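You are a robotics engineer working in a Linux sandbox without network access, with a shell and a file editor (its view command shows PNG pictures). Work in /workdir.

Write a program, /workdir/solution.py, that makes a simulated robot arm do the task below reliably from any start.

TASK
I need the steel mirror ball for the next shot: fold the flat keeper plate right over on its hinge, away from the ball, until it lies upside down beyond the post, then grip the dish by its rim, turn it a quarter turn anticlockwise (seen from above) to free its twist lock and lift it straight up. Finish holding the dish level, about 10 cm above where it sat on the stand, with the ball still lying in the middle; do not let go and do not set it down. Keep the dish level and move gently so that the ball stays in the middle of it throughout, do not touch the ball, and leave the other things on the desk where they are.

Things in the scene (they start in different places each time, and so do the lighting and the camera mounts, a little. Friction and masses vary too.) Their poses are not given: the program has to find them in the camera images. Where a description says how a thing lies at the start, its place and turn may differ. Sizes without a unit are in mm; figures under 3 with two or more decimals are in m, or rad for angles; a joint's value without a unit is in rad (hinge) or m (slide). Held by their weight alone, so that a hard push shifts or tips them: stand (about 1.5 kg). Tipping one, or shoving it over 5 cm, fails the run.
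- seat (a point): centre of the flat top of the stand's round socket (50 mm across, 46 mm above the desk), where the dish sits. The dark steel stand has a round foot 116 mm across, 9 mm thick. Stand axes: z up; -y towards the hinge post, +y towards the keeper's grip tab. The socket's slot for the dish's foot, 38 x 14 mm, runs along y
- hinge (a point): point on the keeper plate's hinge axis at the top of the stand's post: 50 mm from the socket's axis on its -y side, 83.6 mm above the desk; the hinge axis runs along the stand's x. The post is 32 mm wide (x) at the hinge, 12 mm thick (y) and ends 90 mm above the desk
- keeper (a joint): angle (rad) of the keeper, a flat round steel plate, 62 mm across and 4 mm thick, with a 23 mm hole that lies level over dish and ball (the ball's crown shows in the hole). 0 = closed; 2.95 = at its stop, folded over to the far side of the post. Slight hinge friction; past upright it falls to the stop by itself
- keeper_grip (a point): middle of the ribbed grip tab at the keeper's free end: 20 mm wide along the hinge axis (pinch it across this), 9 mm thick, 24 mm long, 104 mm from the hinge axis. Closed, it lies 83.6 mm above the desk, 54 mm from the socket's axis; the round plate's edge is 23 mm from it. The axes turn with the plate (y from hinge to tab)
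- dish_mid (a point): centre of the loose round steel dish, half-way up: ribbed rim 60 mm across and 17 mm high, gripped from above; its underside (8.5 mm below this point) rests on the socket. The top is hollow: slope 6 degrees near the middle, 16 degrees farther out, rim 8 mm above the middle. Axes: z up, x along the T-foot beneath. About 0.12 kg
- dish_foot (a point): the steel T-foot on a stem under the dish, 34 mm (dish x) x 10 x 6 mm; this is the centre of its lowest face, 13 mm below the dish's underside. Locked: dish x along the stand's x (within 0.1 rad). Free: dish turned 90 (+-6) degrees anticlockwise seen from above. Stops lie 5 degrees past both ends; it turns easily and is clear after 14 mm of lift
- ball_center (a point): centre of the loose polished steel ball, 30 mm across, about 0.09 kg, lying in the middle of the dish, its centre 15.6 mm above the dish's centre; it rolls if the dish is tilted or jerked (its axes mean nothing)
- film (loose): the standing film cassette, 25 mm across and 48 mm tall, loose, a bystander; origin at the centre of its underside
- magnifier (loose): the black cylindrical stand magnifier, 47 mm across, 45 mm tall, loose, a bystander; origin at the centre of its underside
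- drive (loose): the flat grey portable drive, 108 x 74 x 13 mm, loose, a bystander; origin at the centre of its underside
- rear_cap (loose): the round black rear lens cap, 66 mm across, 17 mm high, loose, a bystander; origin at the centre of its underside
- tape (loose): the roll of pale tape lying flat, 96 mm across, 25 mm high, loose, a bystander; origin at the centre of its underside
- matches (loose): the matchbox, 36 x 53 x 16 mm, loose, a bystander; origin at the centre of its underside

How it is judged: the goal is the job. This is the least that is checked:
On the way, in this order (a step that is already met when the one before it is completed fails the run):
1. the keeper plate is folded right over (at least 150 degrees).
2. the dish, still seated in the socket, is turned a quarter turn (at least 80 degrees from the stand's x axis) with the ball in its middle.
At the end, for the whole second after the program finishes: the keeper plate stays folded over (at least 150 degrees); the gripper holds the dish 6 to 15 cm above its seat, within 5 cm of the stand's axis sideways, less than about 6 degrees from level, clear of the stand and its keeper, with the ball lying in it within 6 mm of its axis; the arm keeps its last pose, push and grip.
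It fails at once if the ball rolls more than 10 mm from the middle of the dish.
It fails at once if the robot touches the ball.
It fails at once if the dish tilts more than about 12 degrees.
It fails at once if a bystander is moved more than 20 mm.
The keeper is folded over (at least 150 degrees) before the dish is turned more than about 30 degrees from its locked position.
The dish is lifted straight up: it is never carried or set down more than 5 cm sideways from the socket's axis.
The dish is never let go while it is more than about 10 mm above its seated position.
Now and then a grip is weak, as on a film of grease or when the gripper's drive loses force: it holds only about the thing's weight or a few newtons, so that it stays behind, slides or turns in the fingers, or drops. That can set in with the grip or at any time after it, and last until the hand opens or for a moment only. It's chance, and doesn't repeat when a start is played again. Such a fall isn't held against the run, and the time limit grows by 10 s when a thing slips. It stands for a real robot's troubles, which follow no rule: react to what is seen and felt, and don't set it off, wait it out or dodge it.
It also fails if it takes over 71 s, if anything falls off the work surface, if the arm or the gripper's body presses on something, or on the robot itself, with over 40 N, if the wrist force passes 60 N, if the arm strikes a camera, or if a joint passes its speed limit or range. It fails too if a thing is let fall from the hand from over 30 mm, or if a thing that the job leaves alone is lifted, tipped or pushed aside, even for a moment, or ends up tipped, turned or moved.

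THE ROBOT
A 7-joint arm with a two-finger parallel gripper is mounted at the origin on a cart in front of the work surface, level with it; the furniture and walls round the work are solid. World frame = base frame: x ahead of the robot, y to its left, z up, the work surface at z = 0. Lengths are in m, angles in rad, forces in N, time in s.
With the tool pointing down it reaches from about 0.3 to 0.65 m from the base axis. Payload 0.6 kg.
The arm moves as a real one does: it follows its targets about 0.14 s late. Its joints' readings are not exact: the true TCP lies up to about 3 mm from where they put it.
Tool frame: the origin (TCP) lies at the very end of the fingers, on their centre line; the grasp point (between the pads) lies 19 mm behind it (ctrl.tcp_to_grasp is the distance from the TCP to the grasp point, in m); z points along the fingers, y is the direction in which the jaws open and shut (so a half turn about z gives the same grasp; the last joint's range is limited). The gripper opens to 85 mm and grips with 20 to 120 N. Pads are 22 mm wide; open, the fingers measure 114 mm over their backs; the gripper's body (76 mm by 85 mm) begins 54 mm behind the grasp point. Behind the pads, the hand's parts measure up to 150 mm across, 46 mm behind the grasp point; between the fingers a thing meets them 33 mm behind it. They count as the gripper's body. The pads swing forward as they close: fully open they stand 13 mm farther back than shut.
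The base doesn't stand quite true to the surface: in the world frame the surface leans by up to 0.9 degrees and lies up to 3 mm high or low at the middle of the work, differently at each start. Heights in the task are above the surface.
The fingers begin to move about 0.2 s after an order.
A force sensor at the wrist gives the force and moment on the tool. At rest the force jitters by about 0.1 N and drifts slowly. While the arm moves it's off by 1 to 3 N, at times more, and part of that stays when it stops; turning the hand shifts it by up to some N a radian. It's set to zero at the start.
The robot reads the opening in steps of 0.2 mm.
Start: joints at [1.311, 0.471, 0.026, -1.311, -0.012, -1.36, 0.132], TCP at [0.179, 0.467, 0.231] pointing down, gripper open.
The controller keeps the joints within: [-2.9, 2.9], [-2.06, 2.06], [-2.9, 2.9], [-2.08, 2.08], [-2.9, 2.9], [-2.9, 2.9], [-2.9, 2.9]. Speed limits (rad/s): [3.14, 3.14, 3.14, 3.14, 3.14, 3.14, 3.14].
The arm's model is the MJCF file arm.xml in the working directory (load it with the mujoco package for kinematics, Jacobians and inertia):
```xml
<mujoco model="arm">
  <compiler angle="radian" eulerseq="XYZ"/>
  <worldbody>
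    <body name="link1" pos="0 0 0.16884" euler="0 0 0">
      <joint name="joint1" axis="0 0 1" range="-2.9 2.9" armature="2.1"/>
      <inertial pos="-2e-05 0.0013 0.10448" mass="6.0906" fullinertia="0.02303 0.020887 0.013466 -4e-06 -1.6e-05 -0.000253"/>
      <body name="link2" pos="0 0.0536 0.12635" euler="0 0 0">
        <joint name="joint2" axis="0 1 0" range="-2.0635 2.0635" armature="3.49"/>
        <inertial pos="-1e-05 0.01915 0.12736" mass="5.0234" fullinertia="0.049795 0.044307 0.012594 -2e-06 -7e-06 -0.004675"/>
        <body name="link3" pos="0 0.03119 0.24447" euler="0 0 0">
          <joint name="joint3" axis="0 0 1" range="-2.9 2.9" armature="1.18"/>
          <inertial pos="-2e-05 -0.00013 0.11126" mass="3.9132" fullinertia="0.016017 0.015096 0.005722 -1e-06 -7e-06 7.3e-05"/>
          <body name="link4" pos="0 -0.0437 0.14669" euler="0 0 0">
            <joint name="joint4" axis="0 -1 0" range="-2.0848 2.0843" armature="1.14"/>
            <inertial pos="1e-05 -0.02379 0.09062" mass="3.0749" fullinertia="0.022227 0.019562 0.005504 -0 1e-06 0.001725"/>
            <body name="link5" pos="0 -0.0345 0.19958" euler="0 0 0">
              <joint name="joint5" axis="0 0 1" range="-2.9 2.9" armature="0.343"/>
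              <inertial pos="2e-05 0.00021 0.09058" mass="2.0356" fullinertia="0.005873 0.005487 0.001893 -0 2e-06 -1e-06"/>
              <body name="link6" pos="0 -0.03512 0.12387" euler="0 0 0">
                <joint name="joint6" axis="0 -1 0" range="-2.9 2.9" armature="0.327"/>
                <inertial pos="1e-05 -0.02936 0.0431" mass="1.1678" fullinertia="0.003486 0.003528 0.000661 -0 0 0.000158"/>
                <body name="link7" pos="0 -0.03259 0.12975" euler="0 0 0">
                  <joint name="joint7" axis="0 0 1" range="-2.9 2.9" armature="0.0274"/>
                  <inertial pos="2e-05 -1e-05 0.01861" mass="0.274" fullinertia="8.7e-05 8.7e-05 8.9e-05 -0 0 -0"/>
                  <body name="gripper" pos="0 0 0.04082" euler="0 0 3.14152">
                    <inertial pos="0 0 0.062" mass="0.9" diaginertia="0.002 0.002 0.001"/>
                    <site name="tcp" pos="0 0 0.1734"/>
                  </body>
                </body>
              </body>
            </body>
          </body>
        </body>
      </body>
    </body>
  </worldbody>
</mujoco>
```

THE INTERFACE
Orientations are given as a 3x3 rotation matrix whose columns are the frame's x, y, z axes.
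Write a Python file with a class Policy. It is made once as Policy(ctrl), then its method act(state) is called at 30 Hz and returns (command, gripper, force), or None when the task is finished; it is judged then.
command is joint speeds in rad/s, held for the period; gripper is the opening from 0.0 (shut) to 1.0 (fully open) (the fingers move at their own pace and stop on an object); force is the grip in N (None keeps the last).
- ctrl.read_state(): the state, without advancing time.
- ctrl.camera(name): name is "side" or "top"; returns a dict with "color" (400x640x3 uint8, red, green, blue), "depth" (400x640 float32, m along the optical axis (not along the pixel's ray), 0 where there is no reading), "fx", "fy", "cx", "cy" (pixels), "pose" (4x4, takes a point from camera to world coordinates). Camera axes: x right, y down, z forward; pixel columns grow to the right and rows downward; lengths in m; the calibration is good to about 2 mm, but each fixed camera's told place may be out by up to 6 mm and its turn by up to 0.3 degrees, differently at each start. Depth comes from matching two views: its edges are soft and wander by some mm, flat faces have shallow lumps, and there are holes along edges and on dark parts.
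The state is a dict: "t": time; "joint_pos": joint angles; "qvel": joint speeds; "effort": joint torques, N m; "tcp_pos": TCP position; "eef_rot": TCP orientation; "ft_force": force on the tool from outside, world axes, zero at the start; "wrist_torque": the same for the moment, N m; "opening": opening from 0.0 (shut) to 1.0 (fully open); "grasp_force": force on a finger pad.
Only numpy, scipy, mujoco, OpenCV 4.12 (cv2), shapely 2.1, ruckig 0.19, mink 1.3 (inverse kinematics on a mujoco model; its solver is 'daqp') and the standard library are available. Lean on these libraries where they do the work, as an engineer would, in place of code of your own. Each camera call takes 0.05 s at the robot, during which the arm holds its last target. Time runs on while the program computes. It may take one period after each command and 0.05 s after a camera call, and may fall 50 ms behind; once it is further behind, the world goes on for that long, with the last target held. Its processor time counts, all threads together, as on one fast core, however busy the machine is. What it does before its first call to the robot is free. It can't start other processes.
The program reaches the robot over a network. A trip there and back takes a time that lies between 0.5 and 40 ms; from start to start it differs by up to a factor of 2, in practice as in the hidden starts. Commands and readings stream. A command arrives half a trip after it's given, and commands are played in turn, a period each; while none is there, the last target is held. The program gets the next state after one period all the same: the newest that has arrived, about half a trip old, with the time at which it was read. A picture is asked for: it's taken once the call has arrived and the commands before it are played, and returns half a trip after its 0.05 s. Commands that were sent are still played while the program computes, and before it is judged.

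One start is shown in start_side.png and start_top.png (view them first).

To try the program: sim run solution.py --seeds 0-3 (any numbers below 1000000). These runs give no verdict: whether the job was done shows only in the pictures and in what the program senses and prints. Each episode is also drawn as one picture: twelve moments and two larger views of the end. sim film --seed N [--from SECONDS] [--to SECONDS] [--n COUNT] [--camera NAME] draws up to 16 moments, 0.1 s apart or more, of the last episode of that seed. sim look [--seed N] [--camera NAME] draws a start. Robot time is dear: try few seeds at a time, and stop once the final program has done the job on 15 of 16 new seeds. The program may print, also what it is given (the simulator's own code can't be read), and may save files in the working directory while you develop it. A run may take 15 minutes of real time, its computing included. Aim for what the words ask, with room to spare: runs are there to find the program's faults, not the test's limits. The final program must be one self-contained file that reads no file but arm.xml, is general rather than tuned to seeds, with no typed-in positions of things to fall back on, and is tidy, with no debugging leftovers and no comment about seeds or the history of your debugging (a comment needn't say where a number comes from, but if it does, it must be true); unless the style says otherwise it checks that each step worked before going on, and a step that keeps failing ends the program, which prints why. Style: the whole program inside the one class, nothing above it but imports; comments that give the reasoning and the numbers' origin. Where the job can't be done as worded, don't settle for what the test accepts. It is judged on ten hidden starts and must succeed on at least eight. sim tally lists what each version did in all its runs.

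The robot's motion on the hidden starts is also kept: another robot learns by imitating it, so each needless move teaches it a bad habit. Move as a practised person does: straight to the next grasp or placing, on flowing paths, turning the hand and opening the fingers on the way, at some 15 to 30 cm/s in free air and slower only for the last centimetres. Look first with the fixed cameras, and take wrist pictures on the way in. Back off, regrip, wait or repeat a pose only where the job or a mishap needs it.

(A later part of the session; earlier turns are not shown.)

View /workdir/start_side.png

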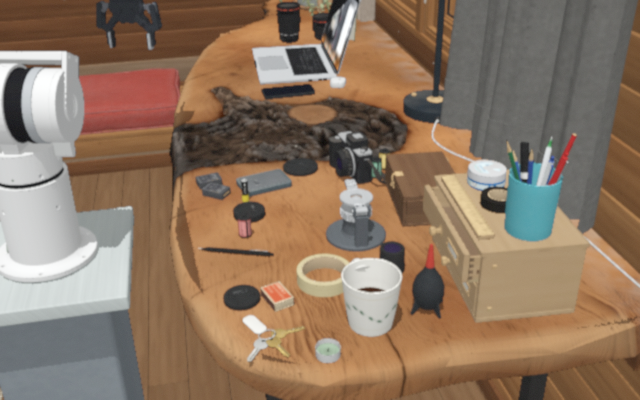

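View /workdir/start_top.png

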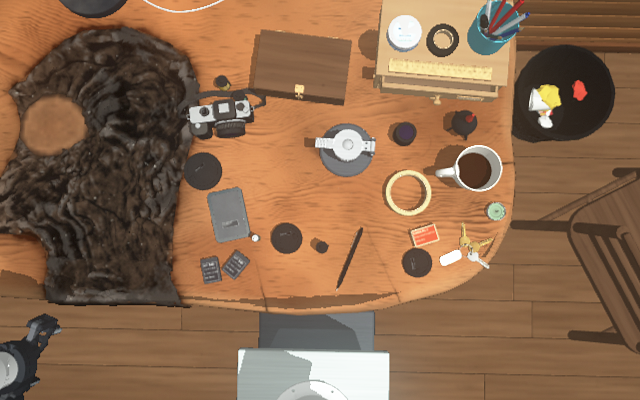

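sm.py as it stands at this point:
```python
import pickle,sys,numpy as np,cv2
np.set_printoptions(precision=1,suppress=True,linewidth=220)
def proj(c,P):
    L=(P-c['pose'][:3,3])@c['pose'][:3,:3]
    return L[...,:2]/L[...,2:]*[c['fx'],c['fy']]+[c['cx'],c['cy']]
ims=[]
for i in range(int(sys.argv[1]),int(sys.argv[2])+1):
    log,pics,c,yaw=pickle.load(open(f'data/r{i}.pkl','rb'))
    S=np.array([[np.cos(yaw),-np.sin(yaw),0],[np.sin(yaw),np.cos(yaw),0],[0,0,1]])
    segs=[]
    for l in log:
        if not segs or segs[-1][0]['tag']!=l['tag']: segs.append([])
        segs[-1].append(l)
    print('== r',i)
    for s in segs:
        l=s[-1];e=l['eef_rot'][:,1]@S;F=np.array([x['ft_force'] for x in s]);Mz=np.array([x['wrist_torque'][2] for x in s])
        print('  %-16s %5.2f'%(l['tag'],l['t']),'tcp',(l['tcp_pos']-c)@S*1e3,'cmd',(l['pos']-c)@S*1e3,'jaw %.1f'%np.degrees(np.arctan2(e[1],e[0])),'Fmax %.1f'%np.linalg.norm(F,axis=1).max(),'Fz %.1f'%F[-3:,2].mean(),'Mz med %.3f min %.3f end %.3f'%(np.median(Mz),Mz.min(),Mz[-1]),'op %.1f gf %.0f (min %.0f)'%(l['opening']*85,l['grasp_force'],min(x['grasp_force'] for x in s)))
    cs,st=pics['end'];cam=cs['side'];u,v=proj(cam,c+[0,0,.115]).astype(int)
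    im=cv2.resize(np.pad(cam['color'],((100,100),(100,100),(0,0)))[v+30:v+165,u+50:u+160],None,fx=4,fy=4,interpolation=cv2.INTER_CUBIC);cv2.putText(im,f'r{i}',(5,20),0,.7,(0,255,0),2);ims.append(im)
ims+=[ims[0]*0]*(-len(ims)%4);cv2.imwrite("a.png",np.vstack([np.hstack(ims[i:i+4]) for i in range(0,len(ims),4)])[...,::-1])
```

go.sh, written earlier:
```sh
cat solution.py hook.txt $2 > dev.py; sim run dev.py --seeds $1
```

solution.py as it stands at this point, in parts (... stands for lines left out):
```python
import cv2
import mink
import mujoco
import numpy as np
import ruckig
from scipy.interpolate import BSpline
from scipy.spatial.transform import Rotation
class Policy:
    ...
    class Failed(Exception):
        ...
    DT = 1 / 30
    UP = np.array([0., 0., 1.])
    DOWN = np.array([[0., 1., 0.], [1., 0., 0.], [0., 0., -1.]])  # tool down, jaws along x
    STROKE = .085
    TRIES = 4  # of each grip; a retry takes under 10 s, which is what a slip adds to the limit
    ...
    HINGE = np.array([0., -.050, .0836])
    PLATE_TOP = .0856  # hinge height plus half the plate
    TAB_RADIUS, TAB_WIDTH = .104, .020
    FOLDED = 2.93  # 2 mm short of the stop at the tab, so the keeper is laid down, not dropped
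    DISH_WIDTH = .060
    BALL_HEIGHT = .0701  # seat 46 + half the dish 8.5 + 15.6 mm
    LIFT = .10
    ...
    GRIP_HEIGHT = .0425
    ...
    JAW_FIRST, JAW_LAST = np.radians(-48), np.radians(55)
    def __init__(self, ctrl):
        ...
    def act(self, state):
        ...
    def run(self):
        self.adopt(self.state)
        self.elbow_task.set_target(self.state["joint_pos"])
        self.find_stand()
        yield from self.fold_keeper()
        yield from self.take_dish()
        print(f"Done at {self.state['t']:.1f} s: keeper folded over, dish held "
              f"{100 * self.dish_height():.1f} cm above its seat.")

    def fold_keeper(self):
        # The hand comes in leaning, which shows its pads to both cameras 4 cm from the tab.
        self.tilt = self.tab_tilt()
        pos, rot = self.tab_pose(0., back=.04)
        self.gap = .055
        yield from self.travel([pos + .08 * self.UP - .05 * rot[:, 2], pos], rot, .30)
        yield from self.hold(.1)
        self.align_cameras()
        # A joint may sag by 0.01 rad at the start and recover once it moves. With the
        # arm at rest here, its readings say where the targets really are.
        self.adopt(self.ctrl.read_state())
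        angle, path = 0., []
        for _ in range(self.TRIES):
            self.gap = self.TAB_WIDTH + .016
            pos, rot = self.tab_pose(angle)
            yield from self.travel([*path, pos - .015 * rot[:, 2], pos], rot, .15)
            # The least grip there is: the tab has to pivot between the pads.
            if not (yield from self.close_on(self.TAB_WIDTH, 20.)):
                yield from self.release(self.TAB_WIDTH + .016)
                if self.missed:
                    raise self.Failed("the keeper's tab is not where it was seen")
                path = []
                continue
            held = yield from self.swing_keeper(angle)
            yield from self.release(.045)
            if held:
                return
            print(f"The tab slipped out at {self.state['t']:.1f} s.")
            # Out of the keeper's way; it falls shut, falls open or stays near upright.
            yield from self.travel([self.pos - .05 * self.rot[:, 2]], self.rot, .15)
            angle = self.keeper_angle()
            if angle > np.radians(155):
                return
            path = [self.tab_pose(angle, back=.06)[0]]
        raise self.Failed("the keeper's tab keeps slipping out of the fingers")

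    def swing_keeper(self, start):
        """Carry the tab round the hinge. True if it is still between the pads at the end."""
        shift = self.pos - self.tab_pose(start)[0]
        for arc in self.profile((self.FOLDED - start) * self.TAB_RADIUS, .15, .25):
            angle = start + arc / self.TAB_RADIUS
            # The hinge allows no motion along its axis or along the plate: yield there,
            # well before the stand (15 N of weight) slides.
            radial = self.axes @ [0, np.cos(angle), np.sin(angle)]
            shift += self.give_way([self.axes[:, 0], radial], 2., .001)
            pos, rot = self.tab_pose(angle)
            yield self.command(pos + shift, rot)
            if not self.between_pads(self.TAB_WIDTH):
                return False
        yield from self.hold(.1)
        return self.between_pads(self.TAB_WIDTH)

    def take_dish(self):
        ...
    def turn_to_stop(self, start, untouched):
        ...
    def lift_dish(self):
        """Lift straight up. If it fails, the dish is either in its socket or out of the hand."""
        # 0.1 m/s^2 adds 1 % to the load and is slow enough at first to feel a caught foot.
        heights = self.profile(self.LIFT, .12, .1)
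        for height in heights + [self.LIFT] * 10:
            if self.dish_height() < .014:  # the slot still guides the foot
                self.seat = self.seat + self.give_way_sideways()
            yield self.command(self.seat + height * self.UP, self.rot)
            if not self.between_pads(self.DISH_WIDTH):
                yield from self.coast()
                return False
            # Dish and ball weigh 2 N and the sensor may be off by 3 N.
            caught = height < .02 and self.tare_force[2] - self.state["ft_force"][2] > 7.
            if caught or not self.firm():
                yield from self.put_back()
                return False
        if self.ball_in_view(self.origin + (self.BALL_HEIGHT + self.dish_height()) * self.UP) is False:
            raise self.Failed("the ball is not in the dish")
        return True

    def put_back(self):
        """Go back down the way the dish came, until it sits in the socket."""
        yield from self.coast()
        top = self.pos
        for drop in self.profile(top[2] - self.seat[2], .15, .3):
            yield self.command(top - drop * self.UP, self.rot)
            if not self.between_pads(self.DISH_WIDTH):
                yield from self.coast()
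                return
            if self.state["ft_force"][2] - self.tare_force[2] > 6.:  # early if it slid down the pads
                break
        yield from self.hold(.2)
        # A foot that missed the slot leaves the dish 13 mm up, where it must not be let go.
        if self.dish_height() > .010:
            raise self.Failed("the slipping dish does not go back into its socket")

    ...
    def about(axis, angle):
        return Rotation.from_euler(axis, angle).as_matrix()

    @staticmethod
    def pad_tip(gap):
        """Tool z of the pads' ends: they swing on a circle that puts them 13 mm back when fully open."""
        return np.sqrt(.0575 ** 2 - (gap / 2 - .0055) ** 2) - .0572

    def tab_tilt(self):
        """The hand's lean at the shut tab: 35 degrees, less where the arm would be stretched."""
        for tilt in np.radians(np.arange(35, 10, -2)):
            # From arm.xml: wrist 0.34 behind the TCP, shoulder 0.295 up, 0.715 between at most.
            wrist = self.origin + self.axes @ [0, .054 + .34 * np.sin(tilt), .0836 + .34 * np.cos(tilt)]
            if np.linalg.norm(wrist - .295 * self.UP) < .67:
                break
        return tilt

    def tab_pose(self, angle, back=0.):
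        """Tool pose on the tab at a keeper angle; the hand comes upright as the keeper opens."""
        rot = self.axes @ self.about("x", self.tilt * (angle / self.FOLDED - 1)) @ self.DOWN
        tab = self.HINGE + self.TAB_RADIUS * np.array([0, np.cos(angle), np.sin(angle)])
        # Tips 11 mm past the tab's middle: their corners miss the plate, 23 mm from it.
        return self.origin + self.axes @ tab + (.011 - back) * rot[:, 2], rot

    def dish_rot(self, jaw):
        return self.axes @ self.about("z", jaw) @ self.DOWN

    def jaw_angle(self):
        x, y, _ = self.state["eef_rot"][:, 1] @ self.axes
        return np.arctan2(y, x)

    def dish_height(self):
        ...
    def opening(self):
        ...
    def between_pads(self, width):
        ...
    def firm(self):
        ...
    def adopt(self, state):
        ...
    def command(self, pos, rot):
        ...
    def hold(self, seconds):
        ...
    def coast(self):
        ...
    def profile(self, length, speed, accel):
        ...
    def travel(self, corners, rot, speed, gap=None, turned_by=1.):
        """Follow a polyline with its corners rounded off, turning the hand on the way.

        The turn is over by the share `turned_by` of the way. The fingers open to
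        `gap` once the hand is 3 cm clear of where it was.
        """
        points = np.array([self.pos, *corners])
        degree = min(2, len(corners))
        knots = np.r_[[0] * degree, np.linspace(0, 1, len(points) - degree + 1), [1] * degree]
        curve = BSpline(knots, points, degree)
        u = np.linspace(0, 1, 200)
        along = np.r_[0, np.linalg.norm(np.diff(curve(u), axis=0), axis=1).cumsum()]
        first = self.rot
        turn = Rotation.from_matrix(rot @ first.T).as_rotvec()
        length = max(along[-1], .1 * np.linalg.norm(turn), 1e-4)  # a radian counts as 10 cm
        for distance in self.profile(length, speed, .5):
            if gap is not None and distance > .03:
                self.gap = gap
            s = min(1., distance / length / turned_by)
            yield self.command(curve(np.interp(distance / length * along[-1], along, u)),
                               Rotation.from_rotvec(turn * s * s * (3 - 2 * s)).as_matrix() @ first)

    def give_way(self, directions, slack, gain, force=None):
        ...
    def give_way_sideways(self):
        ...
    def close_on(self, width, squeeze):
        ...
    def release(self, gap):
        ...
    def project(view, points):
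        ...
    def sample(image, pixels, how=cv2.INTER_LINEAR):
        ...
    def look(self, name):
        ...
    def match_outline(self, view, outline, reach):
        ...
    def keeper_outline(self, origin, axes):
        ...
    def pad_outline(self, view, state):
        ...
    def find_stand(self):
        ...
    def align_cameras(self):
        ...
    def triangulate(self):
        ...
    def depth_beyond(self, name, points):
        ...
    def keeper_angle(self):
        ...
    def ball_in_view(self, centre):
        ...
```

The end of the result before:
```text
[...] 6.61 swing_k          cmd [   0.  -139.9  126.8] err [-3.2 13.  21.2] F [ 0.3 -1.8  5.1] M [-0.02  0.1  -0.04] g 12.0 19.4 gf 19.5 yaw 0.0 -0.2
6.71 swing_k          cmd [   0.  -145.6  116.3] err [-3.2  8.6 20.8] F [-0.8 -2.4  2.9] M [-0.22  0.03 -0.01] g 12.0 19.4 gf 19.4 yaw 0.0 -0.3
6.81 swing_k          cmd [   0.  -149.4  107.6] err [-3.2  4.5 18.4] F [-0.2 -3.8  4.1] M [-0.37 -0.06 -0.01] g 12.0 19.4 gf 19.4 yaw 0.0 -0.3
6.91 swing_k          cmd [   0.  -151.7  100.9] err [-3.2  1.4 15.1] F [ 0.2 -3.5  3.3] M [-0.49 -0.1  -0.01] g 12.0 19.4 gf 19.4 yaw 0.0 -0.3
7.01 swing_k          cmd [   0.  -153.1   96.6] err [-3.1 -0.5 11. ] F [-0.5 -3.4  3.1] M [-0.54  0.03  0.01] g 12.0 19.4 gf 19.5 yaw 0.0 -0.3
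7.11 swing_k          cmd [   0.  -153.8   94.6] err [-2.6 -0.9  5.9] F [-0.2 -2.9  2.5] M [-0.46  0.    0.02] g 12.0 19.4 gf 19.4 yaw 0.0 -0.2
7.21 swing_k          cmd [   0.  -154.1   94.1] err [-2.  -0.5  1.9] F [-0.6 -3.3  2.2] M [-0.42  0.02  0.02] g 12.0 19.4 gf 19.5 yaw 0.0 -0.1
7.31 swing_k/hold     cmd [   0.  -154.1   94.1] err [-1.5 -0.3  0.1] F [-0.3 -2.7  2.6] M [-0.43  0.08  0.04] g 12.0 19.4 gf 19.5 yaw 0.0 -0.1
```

```bash
cd /workdir; cat > c2.py <<'E'
import pickle,numpy as np,cv2,sys
from solution import Policy as p
from scipy.spatial import cKDTree
np.set_printoptions(precision=0,suppress=True,linewidth=200)
log,pics,o,yaw=pickle.load(open(f'data/r2.pkl','rb'));V=list(pics.values())
for cam in (V[0][0]['top'],V[1][0]['side']):
    v,u=np.mgrid[:400,:640];z=cv2.medianBlur(cam['depth'],3)
    P=(np.stack([(u-cam['cx'])/cam['fx']*z,(v-cam['cy'])/cam['fy']*z,z],-1)@cam['pose'][:3,:3].T+cam['pose'][:3,3])[z>0]
    P=P[(P[:,2]>.02)&(P[:,0]>.3)&(np.linalg.norm(P[:,:2]-o[:2],axis=1)>.08)];T=cKDTree(P)
    for l in log[195:255:6]:
        g=l['opening']*.085/2;t=p.pad_tip(2*g)
        H=np.array([(x,s*y,z) for s in(-1,1) for x,y,z in[(.007,g+.014,t),(-.007,g+.014,t),(.014,g+.032,t-.048),(-.014,g+.032,t-.048),(.014,.065,-.1),(-.014,.065,-.1),(.038,.03,-.075),(-.038,.03,-.075)]])
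        W=l['tcp_pos']+H@l['eef_rot'].T;d,k=T.query(W);j=d.argmin();print('%.1f'%l['t'],l['tag'],round(d[j]*1e3),H[j]*1e3,W[j]*1e3,P[k[j]]*1e3)
    M=np.zeros((150,150));ij=((P[:,:2]-[.45,-.4])/.002).astype(int);m=((ij>=0)&(ij<150)).all(1);np.maximum.at(M,tuple(ij[m].T),P[m,2])
    globals().setdefault('I',[]).append(cv2.resize(cv2.applyColorMap((np.clip(M[::-1,::-1]/.2,0,1)*255).astype('u1'),cv2.COLORMAP_TURBO),None,fx=4,fy=4,interpolation=0))
cv2.imwrite('b.png',np.hstack(I))
E
python c2.py; sim film --seed 4 --from 7.7 --to 8.3 --n 4 --camera side
```

View /workdir/b.png

```text
6.7 swing_k 74 [-7. 24.  0.] [ 620. -198.  162.] [ 675. -217.  117.]
6.9 swing_k 52 [-7. 24.  0.] [ 627. -219.  141.] [ 673. -229.  118.]
7.1 swing_k 39 [-7. 24.  0.] [ 630. -232.  118.] [ 657. -230.   90.]
7.3 swing_k 29 [-7. 24.  0.] [ 632. -237.  103.] [ 657. -230.   90.]
7.5 swing_k/hold 25 [-7. 24.  0.] [ 633. -237.   98.] [ 656. -231.   87.]
7.7 release 24 [-7. 24.  0.] [ 634. -236.   98.] [ 656. -231.   87.]
7.9 travel 16 [-7. 32. -1.] [ 643. -230.   98.] [ 657. -230.   90.]
8.1 travel 14 [-7. 36. -2.] [ 647. -229.  100.] [ 657. -230.   90.]
8.3 travel 25 [-7. 36. -2.] [ 645. -230.  112.] [ 657. -230.   90.]
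8.5 travel 39 [-7. 38. -3.] [ 641. -217.  138.] [ 673. -229.  118.]
6.7 swing_k 70 [-7. 24.  0.] [ 620. -198.  162.] [ 679. -198.  125.]
6.9 swing_k 54 [-7. 24.  0.] [ 627. -219.  141.] [ 679. -223.  126.]
7.1 swing_k 37 [-7. 24.  0.] [ 630. -232.  118.] [ 663. -242.  103.]
7.3 swing_k 31 [-7. 24.  0.] [ 632. -237.  103.] [ 663. -239.   99.]
7.5 swing_k/hold 28 [-7. 24.  0.] [ 633. -237.   98.] [ 661. -235.   92.]
7.7 release 28 [-7. 24.  0.] [ 634. -236.   98.] [ 661. -235.   92.]
7.9 travel 19 [-7. 32. -1.] [ 643. -230.   98.] [ 661. -235.   92.]
8.1 travel 16 [-7. 36. -2.] [ 647. -229.  100.] [ 663. -228.   96.]
8.3 travel 22 [-7. 36. -2.] [ 645. -230.  112.] [ 663. -238.  100.]
8.5 travel 40 [-7. 38. -3.] [ 641. -217.  138.] [ 679. -219.  125.]
picture: /workdir/pics/part_1_4.png
```

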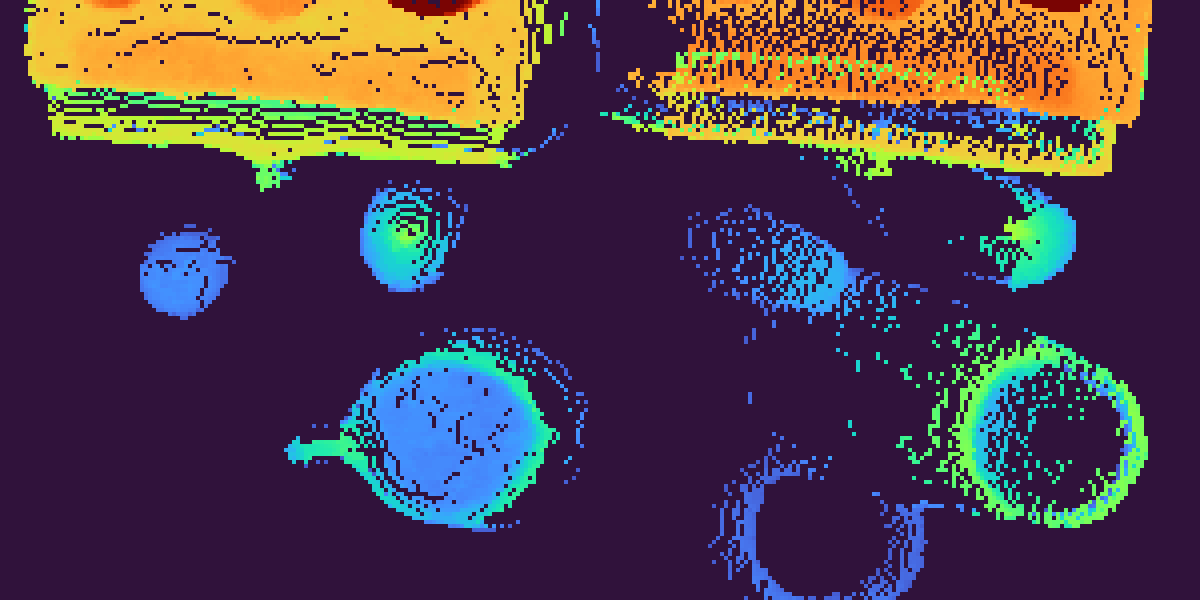

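```bash
cd /workdir; head -8 ed.py > edh.py; cat edh.py > ed2.py; cat >> ed2.py <<'E'
rep('''            angle = start + arc / self.TAB_RADIUS
            # The hinge allows no motion along its axis or along the plate: yield there,
            # well before the stand (15 N of weight) slides.
            radial = self.axes @ [0, np.cos(angle), np.sin(angle)]
            shift += self.give_way([self.axes[:, 0], radial], 2., .001)
            pos, rot = self.tab_pose(angle)
''','''            # The hinge allows no motion along its axis or along the plate: yield there, as
            # some 4 N already slide the stand. The plate lies where the hand is, not its target.
            tab = self.state["tcp_pos"] - self.TAB_DEPTH * self.state["eef_rot"][:, 2]
            radial = ((tab - self.origin) @ self.axes - self.HINGE) * [0, 1, 1]
            shift += self.give_way([self.axes[:, 0], self.axes @ radial / np.linalg.norm(radial)], 1., .0025)
            pos, rot = self.tab_pose(start + arc / self.TAB_RADIUS)
''')
rep('''        # Tips 11 mm past the tab's middle: their corners miss the plate, 23 mm from it.
''','')
rep('(.011 - back)','(self.TAB_DEPTH - back)')
rep('''    FOLDED =''','''    TAB_DEPTH = .011  # tips this far past the tab's middle: their corners miss the plate, 23 mm from it
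    FOLDED =''')
rep('''            yield from self.release(.045)
''','''            yield from self.release(self.TAB_WIDTH + .012)  # no wider: clutter may stand close
''')
rep('''            yield from self.travel([self.pos - .05 * self.rot[:, 2]], self.rot, .15)
''','''            yield from self.coast()
            yield from self.travel([self.pos - .05 * self.rot[:, 2]], self.rot, .15)
'''.replace("            yield from self.coast()\n",""))
rep('''            if not self.between_pads(self.TAB_WIDTH):
                return False
''','''            if not self.between_pads(self.TAB_WIDTH):
                yield from self.coast()
                return False
''')
rep('is 3 cm clear','is 4 cm clear');rep('distance > .03:','distance > .04:')
rep('''        self.find_stand()
        yield''','''        self.find_stand()
        self.hand = self.choose_hand()
        yield''')
rep('- 1)) @ self.DOWN','- 1)) @ self.hand')
rep('"z", jaw) @ self.DOWN','"z", jaw) @ self.hand')
rep('''        x, y, _ = self.state["eef_rot"][:, 1] @ self.axes
''','''        x, y, _ = (self.axes.T @ self.state["eef_rot"] @ self.hand.T)[:, 0]
''')
rep('''    def tab_tilt''','''    def choose_hand(self):
        """Of the two like grasps, the nearer one, unless joint 7 would run out in the turn."""
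        def heading(vector):
            return np.arctan2(vector[1], vector[0])
        # With the tool down, joint 7 takes up the base's turn less the hand's.
        base_turn = heading(self.origin) - heading(self.pos)
        hand_turn = heading(self.axes[:, 0]) + self.JAW_LAST - heading(self.rot[:, 1])
        fits = abs(self.arm.q[6] + base_turn - hand_turn) < 2.8  # the limit is 2.9
        return self.DOWN if fits else self.DOWN @ self.about("z", np.pi)

    def tab_tilt''')
open('solution.py','w').write(s)
E
python ed2.py; sh go.sh 4-4; sh go.sh 7-7;  python sm.py 8 9; python c.py 8 9
```

```text
seed 4: ran (17.8 s)
  peaks (forces smoothed over 0.04 s; joint_speed as a share of its limit): {'wrist_N': 5.23, 'joint_speed': 0.53}
  printed:
    Done at 16.3 s: keeper folded over, dish held 9.9 cm above its seat.
    data/r8.pkl yaw 19.5 m [2.4 0.9] 5.5; tri [553.8, -87.4, -0.1] 0.7; m [-1.9  0.3] 5.6; m [-2.3  3.5] 6.1; tri [558.3, -91.4, 2.2] 0.8; ball None
seed 4 drawn, picture: /workdir/pics/film_22_4.png
1 run
seed 7: ran (17.3 s)
  peaks (forces smoothed over 0.04 s; joint_speed as a share of its limit): {'wrist_N': 6.56, 'joint_speed': 0.54}
  printed:
    Done at 15.8 s: keeper folded over, dish held 9.9 cm above its seat.
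    data/r9.pkl yaw 3.0 m [-3.8 -0.8] 5.6; tri [495.6, 10.9, 0.9] 1.2; m [-3.1 -0.8] 5.5; m [-2.1 -0.2] 5.9; tri [497.8, 5.7, 2.8] 1.1; ball True
seed 7 drawn, picture: /workdir/pics/film_23_7.png
1 run
== r 8
  travel            3.01 tcp [ -2.9  75.8 108.7] cmd [ -2.9  76.  105.1] jaw -180.0 Fmax 5.1 Fz -1.2 Mz med 0.002 min -0.021 end 0.005 op 55.0 gf 0 (min 0)
  hold              3.11 tcp [ -2.5  75.5 106.7] cmd [ -2.9  76.  105.1] jaw -180.0 Fmax 2.4 Fz -0.9 Mz med 0.001 min 0.000 end 0.000 op 55.0 gf 0 (min 0)
  travel            4.06 tcp [-1.6 48.  75.4] cmd [-0.  47.7 74.6] jaw 179.9 Fmax 3.2 Fz -1.5 Mz med 0.006 min -0.010 end 0.008 op 36.0 gf 0 (min 0)
  close_o           4.72 tcp [ 0.1 47.5 74.1] cmd [ 0.5 47.8 74.7] jaw -179.9 Fmax 4.5 Fz -0.7 Mz med 0.010 min -0.002 end 0.383 op 19.4 gf 21 (min 0)
  swing_k           7.56 tcp [  -0.4 -155.9  100.7] cmd [   2.3 -156.9  101.9] jaw 179.9 Fmax 7.0 Fz 2.4 Mz med 0.040 min -0.062 end 0.040 op 19.4 gf 21 (min 21)
  swing_k/hold      7.66 tcp [   0.4 -156.   100.2] cmd [   2.3 -156.9  101.9] jaw 180.0 Fmax 2.1 Fz 1.7 Mz med 0.069 min 0.053 end 0.091 op 19.4 gf 21 (min 21)
  release           7.92 tcp [   1.7 -156.1  100.6] cmd [   2.3 -156.9  101.9] jaw 180.0 Fmax 3.3 Fz -0.1 Mz med 0.144 min -0.028 end -0.028 op 21.7 gf 0 (min 0)
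  travel            9.82 tcp [ 0.  -0.5 46.2] cmd [ 0.   0.  42.5] jaw 131.9 Fmax 4.8 Fz -0.2 Mz med -0.024 min -0.036 end -0.021 op 80.1 gf 0 (min 0)
  close_o          10.59 tcp [-0.4 -0.8 42.9] cmd [ 0.  -0.  43.7] jaw 131.9 Fmax 6.3 Fz 3.2 Mz med -0.020 min -0.043 end -0.043 op 57.1 gf 65 (min 0)
  turn_to          13.19 tcp [-0.2  0.3 43.6] cmd [ 1.4  0.4 44.8] jaw -130.4 Fmax 5.7 Fz -3.4 Mz med -0.037 min -0.091 end -0.091 op 57.1 gf 64 (min 64)
  turn_to/travel   13.72 tcp [ 0.3 -0.2 44.2] cmd [ 1.4  0.4 44.8] jaw -132.5 Fmax 4.7 Fz -2.5 Mz med -0.091 min -0.114 end -0.014 op 57.1 gf 65 (min 64)
  lift_di          16.29 tcp [  0.6  -0.1 143.8] cmd [  1.4   0.4 144.8] jaw -133.5 Fmax 4.8 Fz -2.9 Mz med -0.015 min -0.033 end -0.014 op 57.1 gf 65 (min 65)
== r 9
  travel            2.67 tcp [  0.1  77.  113.1] cmd [ -1.9  75.9 105.4] jaw -0.0 Fmax 4.3 Fz -0.3 Mz med 0.001 min -0.017 end 0.003 op 55.0 gf 0 (min 0)
  hold              2.77 tcp [  0.4  76.8 111.5] cmd [ -1.9  75.9 105.4] jaw 0.0 Fmax 1.1 Fz -0.3 Mz med 0.000 min -0.005 end 0.000 op 55.0 gf 0 (min 0)
  travel            3.74 tcp [-0.7 47.7 75.6] cmd [ 0.  47.7 74.6] jaw -0.1 Fmax 2.4 Fz -0.9 Mz med -0.002 min -0.012 end -0.012 op 36.0 gf 0 (min 0)
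  close_o           4.41 tcp [ 0.  47.4 74.3] cmd [ 0.  47.8 74.7] jaw 0.0 Fmax 1.1 Fz -0.1 Mz med -0.001 min -0.009 end 0.238 op 19.4 gf 21 (min 0)
  swing_k           7.24 tcp [  -1.7 -158.2   96.1] cmd [   0.2 -157.7   94.9] jaw -0.2 Fmax 5.8 Fz 2.5 Mz med 0.021 min -0.038 end 0.026 op 19.4 gf 19 (min 19)
  swing_k/hold      7.34 tcp [  -1.2 -158.3   95. ] cmd [   0.2 -157.7   94.9] jaw -0.1 Fmax 3.7 Fz 2.5 Mz med 0.031 min 0.029 end 0.043 op 19.4 gf 19 (min 19)
  release           7.61 tcp [  -0.4 -157.4   94.4] cmd [   0.2 -157.7   94.9] jaw -0.1 Fmax 3.9 Fz 2.0 Mz med 0.071 min -0.006 end -0.006 op 23.0 gf 0 (min 0)
  travel            9.54 tcp [ 0.1 -0.2 45.5] cmd [ 0.   0.  42.5] jaw -48.1 Fmax 2.8 Fz -0.8 Mz med 0.000 min -0.013 end 0.003 op 80.1 gf 0 (min 0)
  close_o          10.31 tcp [-0.5 -0.1 43. ] cmd [-0.2  0.3 43.7] jaw -48.0 Fmax 7.4 Fz 6.3 Mz med 0.001 min -0.017 end -0.013 op 57.1 gf 64 (min 0)
  turn_to          12.74 tcp [ 1.5  0.1 43.5] cmd [ 2.6  0.4 44.1] jaw 47.4 Fmax 5.4 Fz -1.2 Mz med -0.014 min -0.097 end -0.097 op 57.1 gf 64 (min 64)
  turn_to/travel   13.24 tcp [ 1.6 -0.1 43.5] cmd [ 2.6  0.4 44.1] jaw 45.3 Fmax 3.0 Fz 0.3 Mz med -0.092 min -0.123 end -0.005 op 57.1 gf 64 (min 64)
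  lift_di          15.81 tcp [  2.1  -0.1 143.3] cmd [  2.6   0.4 144.1] jaw 44.3 Fmax 3.7 Fz -1.9 Mz med -0.004 min -0.018 end -0.009 op 57.1 gf 64 (min 64)
8 folded plate moved [ 3.1 -0.8  0.2] 6.6 | side pads end-hover px [-1.6  1.3] 1.9 {'in': 0.107, 'out': 0.021} jmax [1.31, 1.02, 0.03, 1.89, 0.87, 1.45, 2.25] q4 -0.69
9 folded plate moved [3.  0.4 0.2] 7.5 | side pads end-hover px [-0.7 -0.6] 2.4 {'in': 0.054, 'out': 0.046} jmax [1.31, 0.82, 0.03, 1.6, 0.59, 1.53, 2.34] q4 -1.31
```

```bash
cd /workdir; cat > fault.txt <<'E'

_Logged = Policy
class Policy(_Logged):
    done=(); until=-1; mode=None
    def act(s,st):
        tag=s.tag(); real=st
        if hasattr(s,'axes'):
            p=(st['tcp_pos']-.011*st['eef_rot'][:,2]-s.origin)@s.axes-s.HINGE; ang=np.degrees(np.arctan2(p[2],p[1]))
        if s.mode is None and len(s.done)<len(FAULTS):
            k,v=FAULTS[len(s.done)]
            if (k=='tab' and 'swing' in tag and ang>v) or (k=='turn' and 'turn_to' in tag and np.degrees(s.jaw_angle())>v) or (k in('stay','weak','drop') and 'lift' in tag and s.dish_height()>v):
                s.mode=k; s.done+=(k,); s.until=st['t']+{'tab':.3,'turn':.25,'drop':.3}.get(k,9); s.notes.append('FAULT %s %.1f'%(k,st['t']))
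        if s.mode and (st['t']>s.until or s.mode=='stay' and s.dish_height()>.012 or s.mode=='weak' and 'release' in tag): 
            s.fake=st['t']+.5*(s.mode in('stay','turn')); s.mode=None
        if s.mode in('stay','turn') or st['t']<getattr(s,'fake',0): st=dict(st,opening=57/85,grasp_force=64.)
        r=super().act(st)
        if r is None or s.mode is None: return r
        return r[0],{'tab':30,'weak':59}.get(s.mode,62)/85,r[2]
E
t(){ (echo "FAULTS=$2"; cat fault.txt) > f.txt; sh go.sh $1-$1 f.txt; }
t 10 "[('tab',35),('tab',110),('turn',-20),('weak',.05)]"; t 11 "[('tab',68),('stay',-1)]"; python sm.py 10 11
```

View /workdir/a.png

```text
seed 10: ran (35.46 s)
  peaks (forces smoothed over 0.04 s; joint_speed as a share of its limit): {'wrist_N': 5.52, 'joint_speed': 0.69}
  printed:
    The tab slipped out at 5.9 s.
    The tab slipped out at 11.6 s.
    The grip on the dish was weak at 18.6 s.
    The grip on the dish was weak at 25.9 s.
    The grip on the dish was weak at 28.2 s.
    Done at 34.0 s: keeper folded over, dish held 9.9 cm above its seat.
    data/r10.pkl yaw -16.2 m [-0.8 -3.8] 5.2; tri [512.6, 24.2, 1.8] 1.3; m [-2.4 -3.1] 5.7; m [-2.8  0.3] 5.5; tri [514.3, 16.8, 2.6] 1.0; FAULT tab 5.5; keeper 0.00; FAULT tab 11.2; keeper 2.90; FAULT turn 15.9; FAULT weak 24.1; ball True
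seed 10 drawn, picture: /workdir/pics/film_24_10.png
1 run
seed 11: ran (26.53 s)
  peaks (forces smoothed over 0.04 s; joint_speed as a share of its limit): {'wrist_N': 5.66, 'joint_speed': 0.53}
  printed:
    The tab slipped out at 6.4 s.
    The grip on the dish was weak at 18.5 s.
    Done at 25.1 s: keeper folded over, dish held 9.9 cm above its seat.
    data/r11.pkl yaw 7.5 m [ 3.7 -1.6] 5.7; tri [567.5, 7.5, 0.9] 1.4; m [-1.5 -2.5] 5.1; m [-1.3  4.7] 4.3; tri [573.5, 4.7, -0.8] 0.3; FAULT tab 6.0; keeper 1.45; FAULT stay 17.2; ball True; ball True
seed 11 drawn, picture: /workdir/pics/film_25_11.png
1 run
== r 10
  travel            2.74 tcp [ -2.2  79.1 115. ] cmd [ -3.7  77.3 106.6] jaw 0.0 Fmax 3.0 Fz -1.0 Mz med -0.008 min -0.027 end -0.009 op 55.0 gf 0 (min 0)
  hold              2.84 tcp [ -1.8  78.7 113.6] cmd [ -3.7  77.3 106.6] jaw 0.0 Fmax 0.7 Fz -0.2 Mz med -0.014 min -0.022 end -0.022 op 55.0 gf 0 (min 0)
  travel            3.82 tcp [ 0.1 47.8 76.4] cmd [-0.  47.7 74.6] jaw -0.1 Fmax 2.2 Fz 0.8 Mz med -0.016 min -0.022 end -0.019 op 36.0 gf 0 (min 0)
  close_o           4.48 tcp [-0.1 47.2 74.1] cmd [-0.  47.8 74.7] jaw -0.0 Fmax 1.5 Fz 0.8 Mz med -0.014 min -0.024 end 0.001 op 19.4 gf 21 (min 0)
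  swing_k           5.72 tcp [  0.7   1.8 158.8] cmd [  1.  -18.4 169.1] jaw -0.1 Fmax 7.6 Fz -2.5 Mz med 0.144 min -0.023 end -0.023 op 23.0 gf 0 (min 0)
  swing_k/coast     5.85 tcp [  1.2 -16.1 169.8] cmd [  1.  -27.4 172.8] jaw -0.3 Fmax 1.3 Fz -0.5 Mz med -0.011 min -0.043 end -0.015 op 30.0 gf 0 (min 0)
  release           5.88 tcp [  1.5 -20.9 172.1] cmd [  1.  -27.4 172.8] jaw -0.4 Fmax 0.4 Fz 0.2 Mz med -0.012 min -0.012 end -0.012 op 30.0 gf 0 (min 0)
  travel            8.59 tcp [-0.1 48.3 76.1] cmd [-0.  47.7 74.6] jaw -0.1 Fmax 3.1 Fz -0.0 Mz med -0.012 min -0.048 end -0.012 op 36.0 gf 0 (min 0)
  close_o           9.26 tcp [-0.1 47.1 74.1] cmd [-0.  47.8 74.7] jaw -0.0 Fmax 1.8 Fz 0.9 Mz med -0.024 min -0.071 end -0.063 op 19.4 gf 21 (min 0)
  swing_k          11.39 tcp [   1.  -122.2  152.8] cmd [   1.2 -136.8  132. ] jaw -0.2 Fmax 6.7 Fz 2.1 Mz med -0.005 min -0.150 end 0.008 op 23.0 gf 0 (min 0)
  swing_k/coast    11.53 tcp [   1.3 -137.   140.1] cmd [   1.2 -142.6  124.3] jaw -0.4 Fmax 0.7 Fz -0.4 Mz med -0.010 min -0.015 end -0.008 op 30.0 gf 0 (min 0)
  release          11.56 tcp [   1.2 -140.7  136.9] cmd [   1.2 -142.6  124.3] jaw -0.5 Fmax 1.0 Fz 0.1 Mz med -0.005 min -0.005 end -0.005 op 30.0 gf 0 (min 0)
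  travel           14.30 tcp [-0.8  1.  44.1] cmd [ 0.   0.  42.5] jaw -48.0 Fmax 2.8 Fz -0.8 Mz med -0.007 min -0.027 end -0.006 op 80.1 gf 0 (min 0)
  close_o          15.07 tcp [ 0.2 -0.4 43. ] cmd [-0.   0.  43.7] jaw -48.1 Fmax 5.6 Fz 4.9 Mz med -0.005 min -0.017 end -0.002 op 57.1 gf 64 (min 0)
  turn_to          17.87 tcp [ 0.7 -0.4 44.4] cmd [ 1.1  0.8 45.1] jaw 52.6 Fmax 11.9 Fz -2.0 Mz med -0.020 min -0.067 end -0.020 op 57.1 gf 64 (min 64)
  turn_to/travel   18.53 tcp [ 0.7 -0.2 44.4] cmd [ 1.1  0.8 45.1] jaw 45.7 Fmax 3.0 Fz -2.4 Mz med -0.023 min -0.043 end -0.043 op 57.1 gf 64 (min 64)
  release          18.80 tcp [ 0.7 -0.2 44.4] cmd [ 1.1  0.8 45.1] jaw 44.9 Fmax 3.0 Fz -1.8 Mz med -0.037 min -0.041 end -0.037 op 60.5 gf 0 (min 0)
  travel           20.40 tcp [ 0.2 -0.1 42.4] cmd [ 0.   0.  42.5] jaw -47.7 Fmax 3.0 Fz -0.3 Mz med -0.011 min -0.031 end -0.004 op 80.1 gf 0 (min 0)
  close_o          21.17 tcp [-0.1 -0.4 42.6] cmd [-0.   0.  43.7] jaw -48.0 Fmax 3.6 Fz 3.1 Mz med -0.005 min -0.020 end -0.013 op 57.1 gf 65 (min 0)
  turn_to          22.23 tcp [-0.5 -0.5 42.7] cmd [ 0.1  0.4 43.7] jaw -33.2 Fmax 2.4 Fz -0.2 Mz med -0.011 min -0.050 end -0.050 op 57.1 gf 64 (min 64)
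  turn_to/travel   22.77 tcp [-0.7 -0.3 42.7] cmd [ 0.1  0.4 43.7] jaw -35.3 Fmax 1.9 Fz -1.3 Mz med -0.097 min -0.167 end -0.012 op 57.1 gf 64 (min 64)
  lift_di          24.30 tcp [ -0.1  -0.4 114.3] cmd [  0.1   0.4 125.9] jaw -36.2 Fmax 3.4 Fz -1.2 Mz med -0.005 min -0.022 end -0.005 op 57.1 gf 64 (min 64)
  lift_di/put_bac/coast 24.33 tcp [ -0.1  -0.4 116.6] cmd [  0.1   0.4 126.9] jaw -36.2 Fmax 1.4 Fz -1.1 Mz med -0.007 min -0.007 end -0.007 op 58.8 gf 14 (min 14)
  lift_di/put_bac  25.63 tcp [-0.4 -0.2 44.3] cmd [ 0.1  0.4 43.7] jaw -36.2 Fmax 3.6 Fz -2.5 Mz med -0.002 min -0.014 end -0.012 op 59.0 gf 10 (min 10)
  lift_di/put_bac/hold 25.83 tcp [-0.  -0.1 43.4] cmd [ 0.1  0.4 43.7] jaw -36.2 Fmax 2.5 Fz -2.0 Mz med -0.010 min -0.021 end -0.015 op 59.0 gf 10 (min 10)
  release          26.13 tcp [-0.2 -0.2 43.1] cmd [ 0.1  0.4 43.7] jaw -36.2 Fmax 2.2 Fz -1.5 Mz med -0.011 min -0.019 end -0.008 op 62.6 gf 0 (min 0)
  travel           27.30 tcp [-0.2 -0.3 43. ] cmd [ 0.1  0.4 43.7] jaw 19.4 Fmax 2.9 Fz -0.1 Mz med -0.005 min -0.021 end -0.013 op 80.1 gf 0 (min 0)
  close_o          28.07 tcp [-0.  -0.2 43.9] cmd [ 0.2  0.5 44.8] jaw 20.0 Fmax 4.2 Fz 3.5 Mz med -0.014 min -0.034 end -0.012 op 56.9 gf 65 (min 0)
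  turn_to          28.20 tcp [-0.2 -0.3 43.9] cmd [ 0.3  0.5 44.9] jaw 20.0 Fmax 3.4 Fz 1.9 Mz med -0.014 min -0.024 end -0.008 op 57.3 gf 54 (min 54)
  release          28.47 tcp [-0.8 -0.4 43.6] cmd [ 0.3  0.5 44.9] jaw 21.6 Fmax 1.7 Fz -0.6 Mz med -0.020 min -0.037 end 0.003 op 62.4 gf 0 (min 0)
  travel           29.80 tcp [ 0.3 -0.1 44. ] cmd [ 0.1  0.4 43.7] jaw -47.7 Fmax 2.6 Fz -0.2 Mz med -0.007 min -0.022 end -0.013 op 80.1 gf 0 (min 0)
  close_o          30.57 tcp [ 0.1  0.1 43.9] cmd [ 0.   0.5 44.8] jaw -48.0 Fmax 4.9 Fz 4.3 Mz med 0.001 min -0.014 end 0.004 op 57.1 gf 64 (min 0)
  turn_to          30.87 tcp [-0.3 -0.1 44. ] cmd [-0.   0.9 45. ] jaw -46.3 Fmax 3.9 Fz 2.9 Mz med -0.015 min -0.031 end -0.031 op 57.1 gf 64 (min 64)
  turn_to/travel   31.40 tcp [-0.9 -0.1 44. ] cmd [-0.   0.9 45. ] jaw -48.4 Fmax 3.4 Fz 1.2 Mz med -0.045 min -0.102 end 0.015 op 57.1 gf 64 (min 64)
  lift_di          33.97 tcp [ -0.1   0.4 144.1] cmd [  0.1   1.1 145. ] jaw -49.3 Fmax 3.4 Fz -2.1 Mz med 0.002 min -0.025 end 0.017 op 57.1 gf 64 (min 64)
== r 11
  travel            2.84 tcp [ -5.6  74.3 111.7] cmd [ -5.6  74.2 109. ] jaw -0.0 Fmax 3.3 Fz 0.4 Mz med 0.002 min -0.016 end -0.003 op 55.0 gf 0 (min 0)
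  hold              2.94 tcp [ -5.2  73.9 110.4] cmd [ -5.6  74.2 109. ] jaw 0.0 Fmax 0.9 Fz 0.4 Mz med -0.001 min -0.002 end 0.000 op 55.0 gf 0 (min 0)
  travel            3.88 tcp [-1.  47.5 75.5] cmd [ 0.  47.7 74.6] jaw -0.1 Fmax 2.4 Fz -0.6 Mz med -0.002 min -0.014 end -0.008 op 36.0 gf 0 (min 0)
  close_o           4.55 tcp [ 0.  47.3 74.2] cmd [ 0.2 47.8 74.7] jaw 0.0 Fmax 1.9 Fz 0.6 Mz med -0.000 min -0.014 end 0.170 op 19.4 gf 21 (min 0)
  swing_k           6.18 tcp [ -0.7 -51.3 176.8] cmd [  0.6 -75.2 173.8] jaw -0.1 Fmax 5.0 Fz 1.3 Mz med 0.054 min -0.073 end -0.004 op 23.0 gf 0 (min 0)
  swing_k/coast     6.32 tcp [ -1.4 -72.5 177.2] cmd [  0.6 -84.8 171.9] jaw -0.3 Fmax 1.4 Fz -0.4 Mz med 0.003 min -0.005 end 0.007 op 30.0 gf 0 (min 0)
  release           6.35 tcp [ -1.7 -77.8 176.8] cmd [  0.6 -84.8 171.9] jaw -0.4 Fmax 2.7 Fz -0.4 Mz med 0.006 min 0.006 end 0.006 op 30.0 gf 0 (min 0)
  travel            8.45 tcp [ -0.4 -38.9 178.6] cmd [  0.  -40.8 176.4] jaw 0.1 Fmax 3.1 Fz 0.0 Mz med -0.001 min -0.015 end -0.007 op 36.0 gf 0 (min 0)
  close_o           9.12 tcp [ -0.4 -41.4 176. ] cmd [ -0.1 -40.8 176.5] jaw -0.1 Fmax 2.2 Fz 1.3 Mz med 0.000 min -0.081 end -0.074 op 19.4 gf 21 (min 0)
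  swing_k          10.95 tcp [  -0.8 -156.    99.1] cmd [   0.8 -156.3   99.2] jaw -0.1 Fmax 5.8 Fz 2.7 Mz med -0.029 min -0.101 end 0.015 op 19.4 gf 21 (min 21)
  swing_k/hold     11.05 tcp [  -0.1 -156.1   98.3] cmd [   0.8 -156.3   99.2] jaw -0.0 Fmax 4.4 Fz 2.8 Mz med 0.042 min 0.030 end 0.080 op 19.4 gf 21 (min 21)
  release          11.32 tcp [   0.6 -155.6   98.2] cmd [   0.8 -156.3   99.2] jaw -0.0 Fmax 3.9 Fz 1.6 Mz med 0.113 min -0.003 end -0.003 op 23.0 gf 0 (min 0)
  travel           13.22 tcp [-0.1 -0.3 45.6] cmd [ 0.   0.  42.5] jaw -48.1 Fmax 3.6 Fz 0.2 Mz med -0.002 min -0.008 end -0.004 op 80.1 gf 0 (min 0)
  close_o          13.98 tcp [ 0.1 -0.9 43.2] cmd [-0.   0.  43.7] jaw -48.1 Fmax 6.8 Fz 5.5 Mz med 0.004 min -0.008 end 0.018 op 56.9 gf 65 (min 0)
  turn_to          16.62 tcp [ 0.  -0.5 44.5] cmd [ 1.3 -0.3 45.1] jaw 50.2 Fmax 6.1 Fz -2.5 Mz med -0.019 min -0.076 end -0.076 op 56.9 gf 64 (min 64)
  turn_to/travel   17.12 tcp [ 0.6 -0.8 44.7] cmd [ 1.3 -0.3 45.1] jaw 48.2 Fmax 3.2 Fz -2.0 Mz med -0.075 min -0.101 end -0.005 op 56.9 gf 64 (min 64)
  lift_di          18.42 tcp [ 0.8 -1.2 96.3] cmd [  1.3  -0.3 111.1] jaw 47.1 Fmax 2.6 Fz -0.1 Mz med -0.003 min -0.010 end 0.000 op 57.0 gf 64 (min 64)
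  lift_di/coast    18.48 tcp [  0.8  -1.2 102.2] cmd [  1.3  -0.3 113.8] jaw 47.1 Fmax 2.0 Fz -1.1 Mz med -0.007 min -0.008 end -0.007 op 44.1 gf 0 (min 0)
  release          18.75 tcp [  0.7  -1.2 112.9] cmd [  1.3  -0.3 113.8] jaw 47.1 Fmax 1.3 Fz 0.4 Mz med -0.007 min -0.013 end -0.011 op 47.5 gf 0 (min 0)
  travel           20.71 tcp [ 0.2  0.5 46.1] cmd [ 1.3 -0.3 45.1] jaw 20.2 Fmax 3.4 Fz -0.8 Mz med -0.003 min -0.019 end -0.003 op 80.1 gf 0 (min 0)
  close_o          21.48 tcp [ 1.1 -0.7 45.6] cmd [ 1.3 -0.3 46.3] jaw 20.0 Fmax 5.9 Fz 5.0 Mz med -0.003 min -0.019 end -0.003 op 56.9 gf 64 (min 0)
  turn_to          21.94 tcp [ 0.1 -1.1 45.6] cmd [ 1.3 -0.3 46.9] jaw 24.5 Fmax 5.1 Fz 2.2 Mz med -0.015 min -0.036 end -0.036 op 56.9 gf 63 (min 63)
  turn_to/travel   22.48 tcp [ 0.3 -0.8 45.6] cmd [ 1.3 -0.3 46.9] jaw 22.4 Fmax 2.2 Fz -1.1 Mz med -0.080 min -0.164 end -0.009 op 56.7 gf 64 (min 63)
  lift_di          25.04 tcp [  0.8  -0.9 146. ] cmd [  1.3  -0.3 146.9] jaw 21.5 Fmax 3.6 Fz -2.5 Mz med -0.002 min -0.015 end 0.000 op 56.7 gf 64 (min 64)
```

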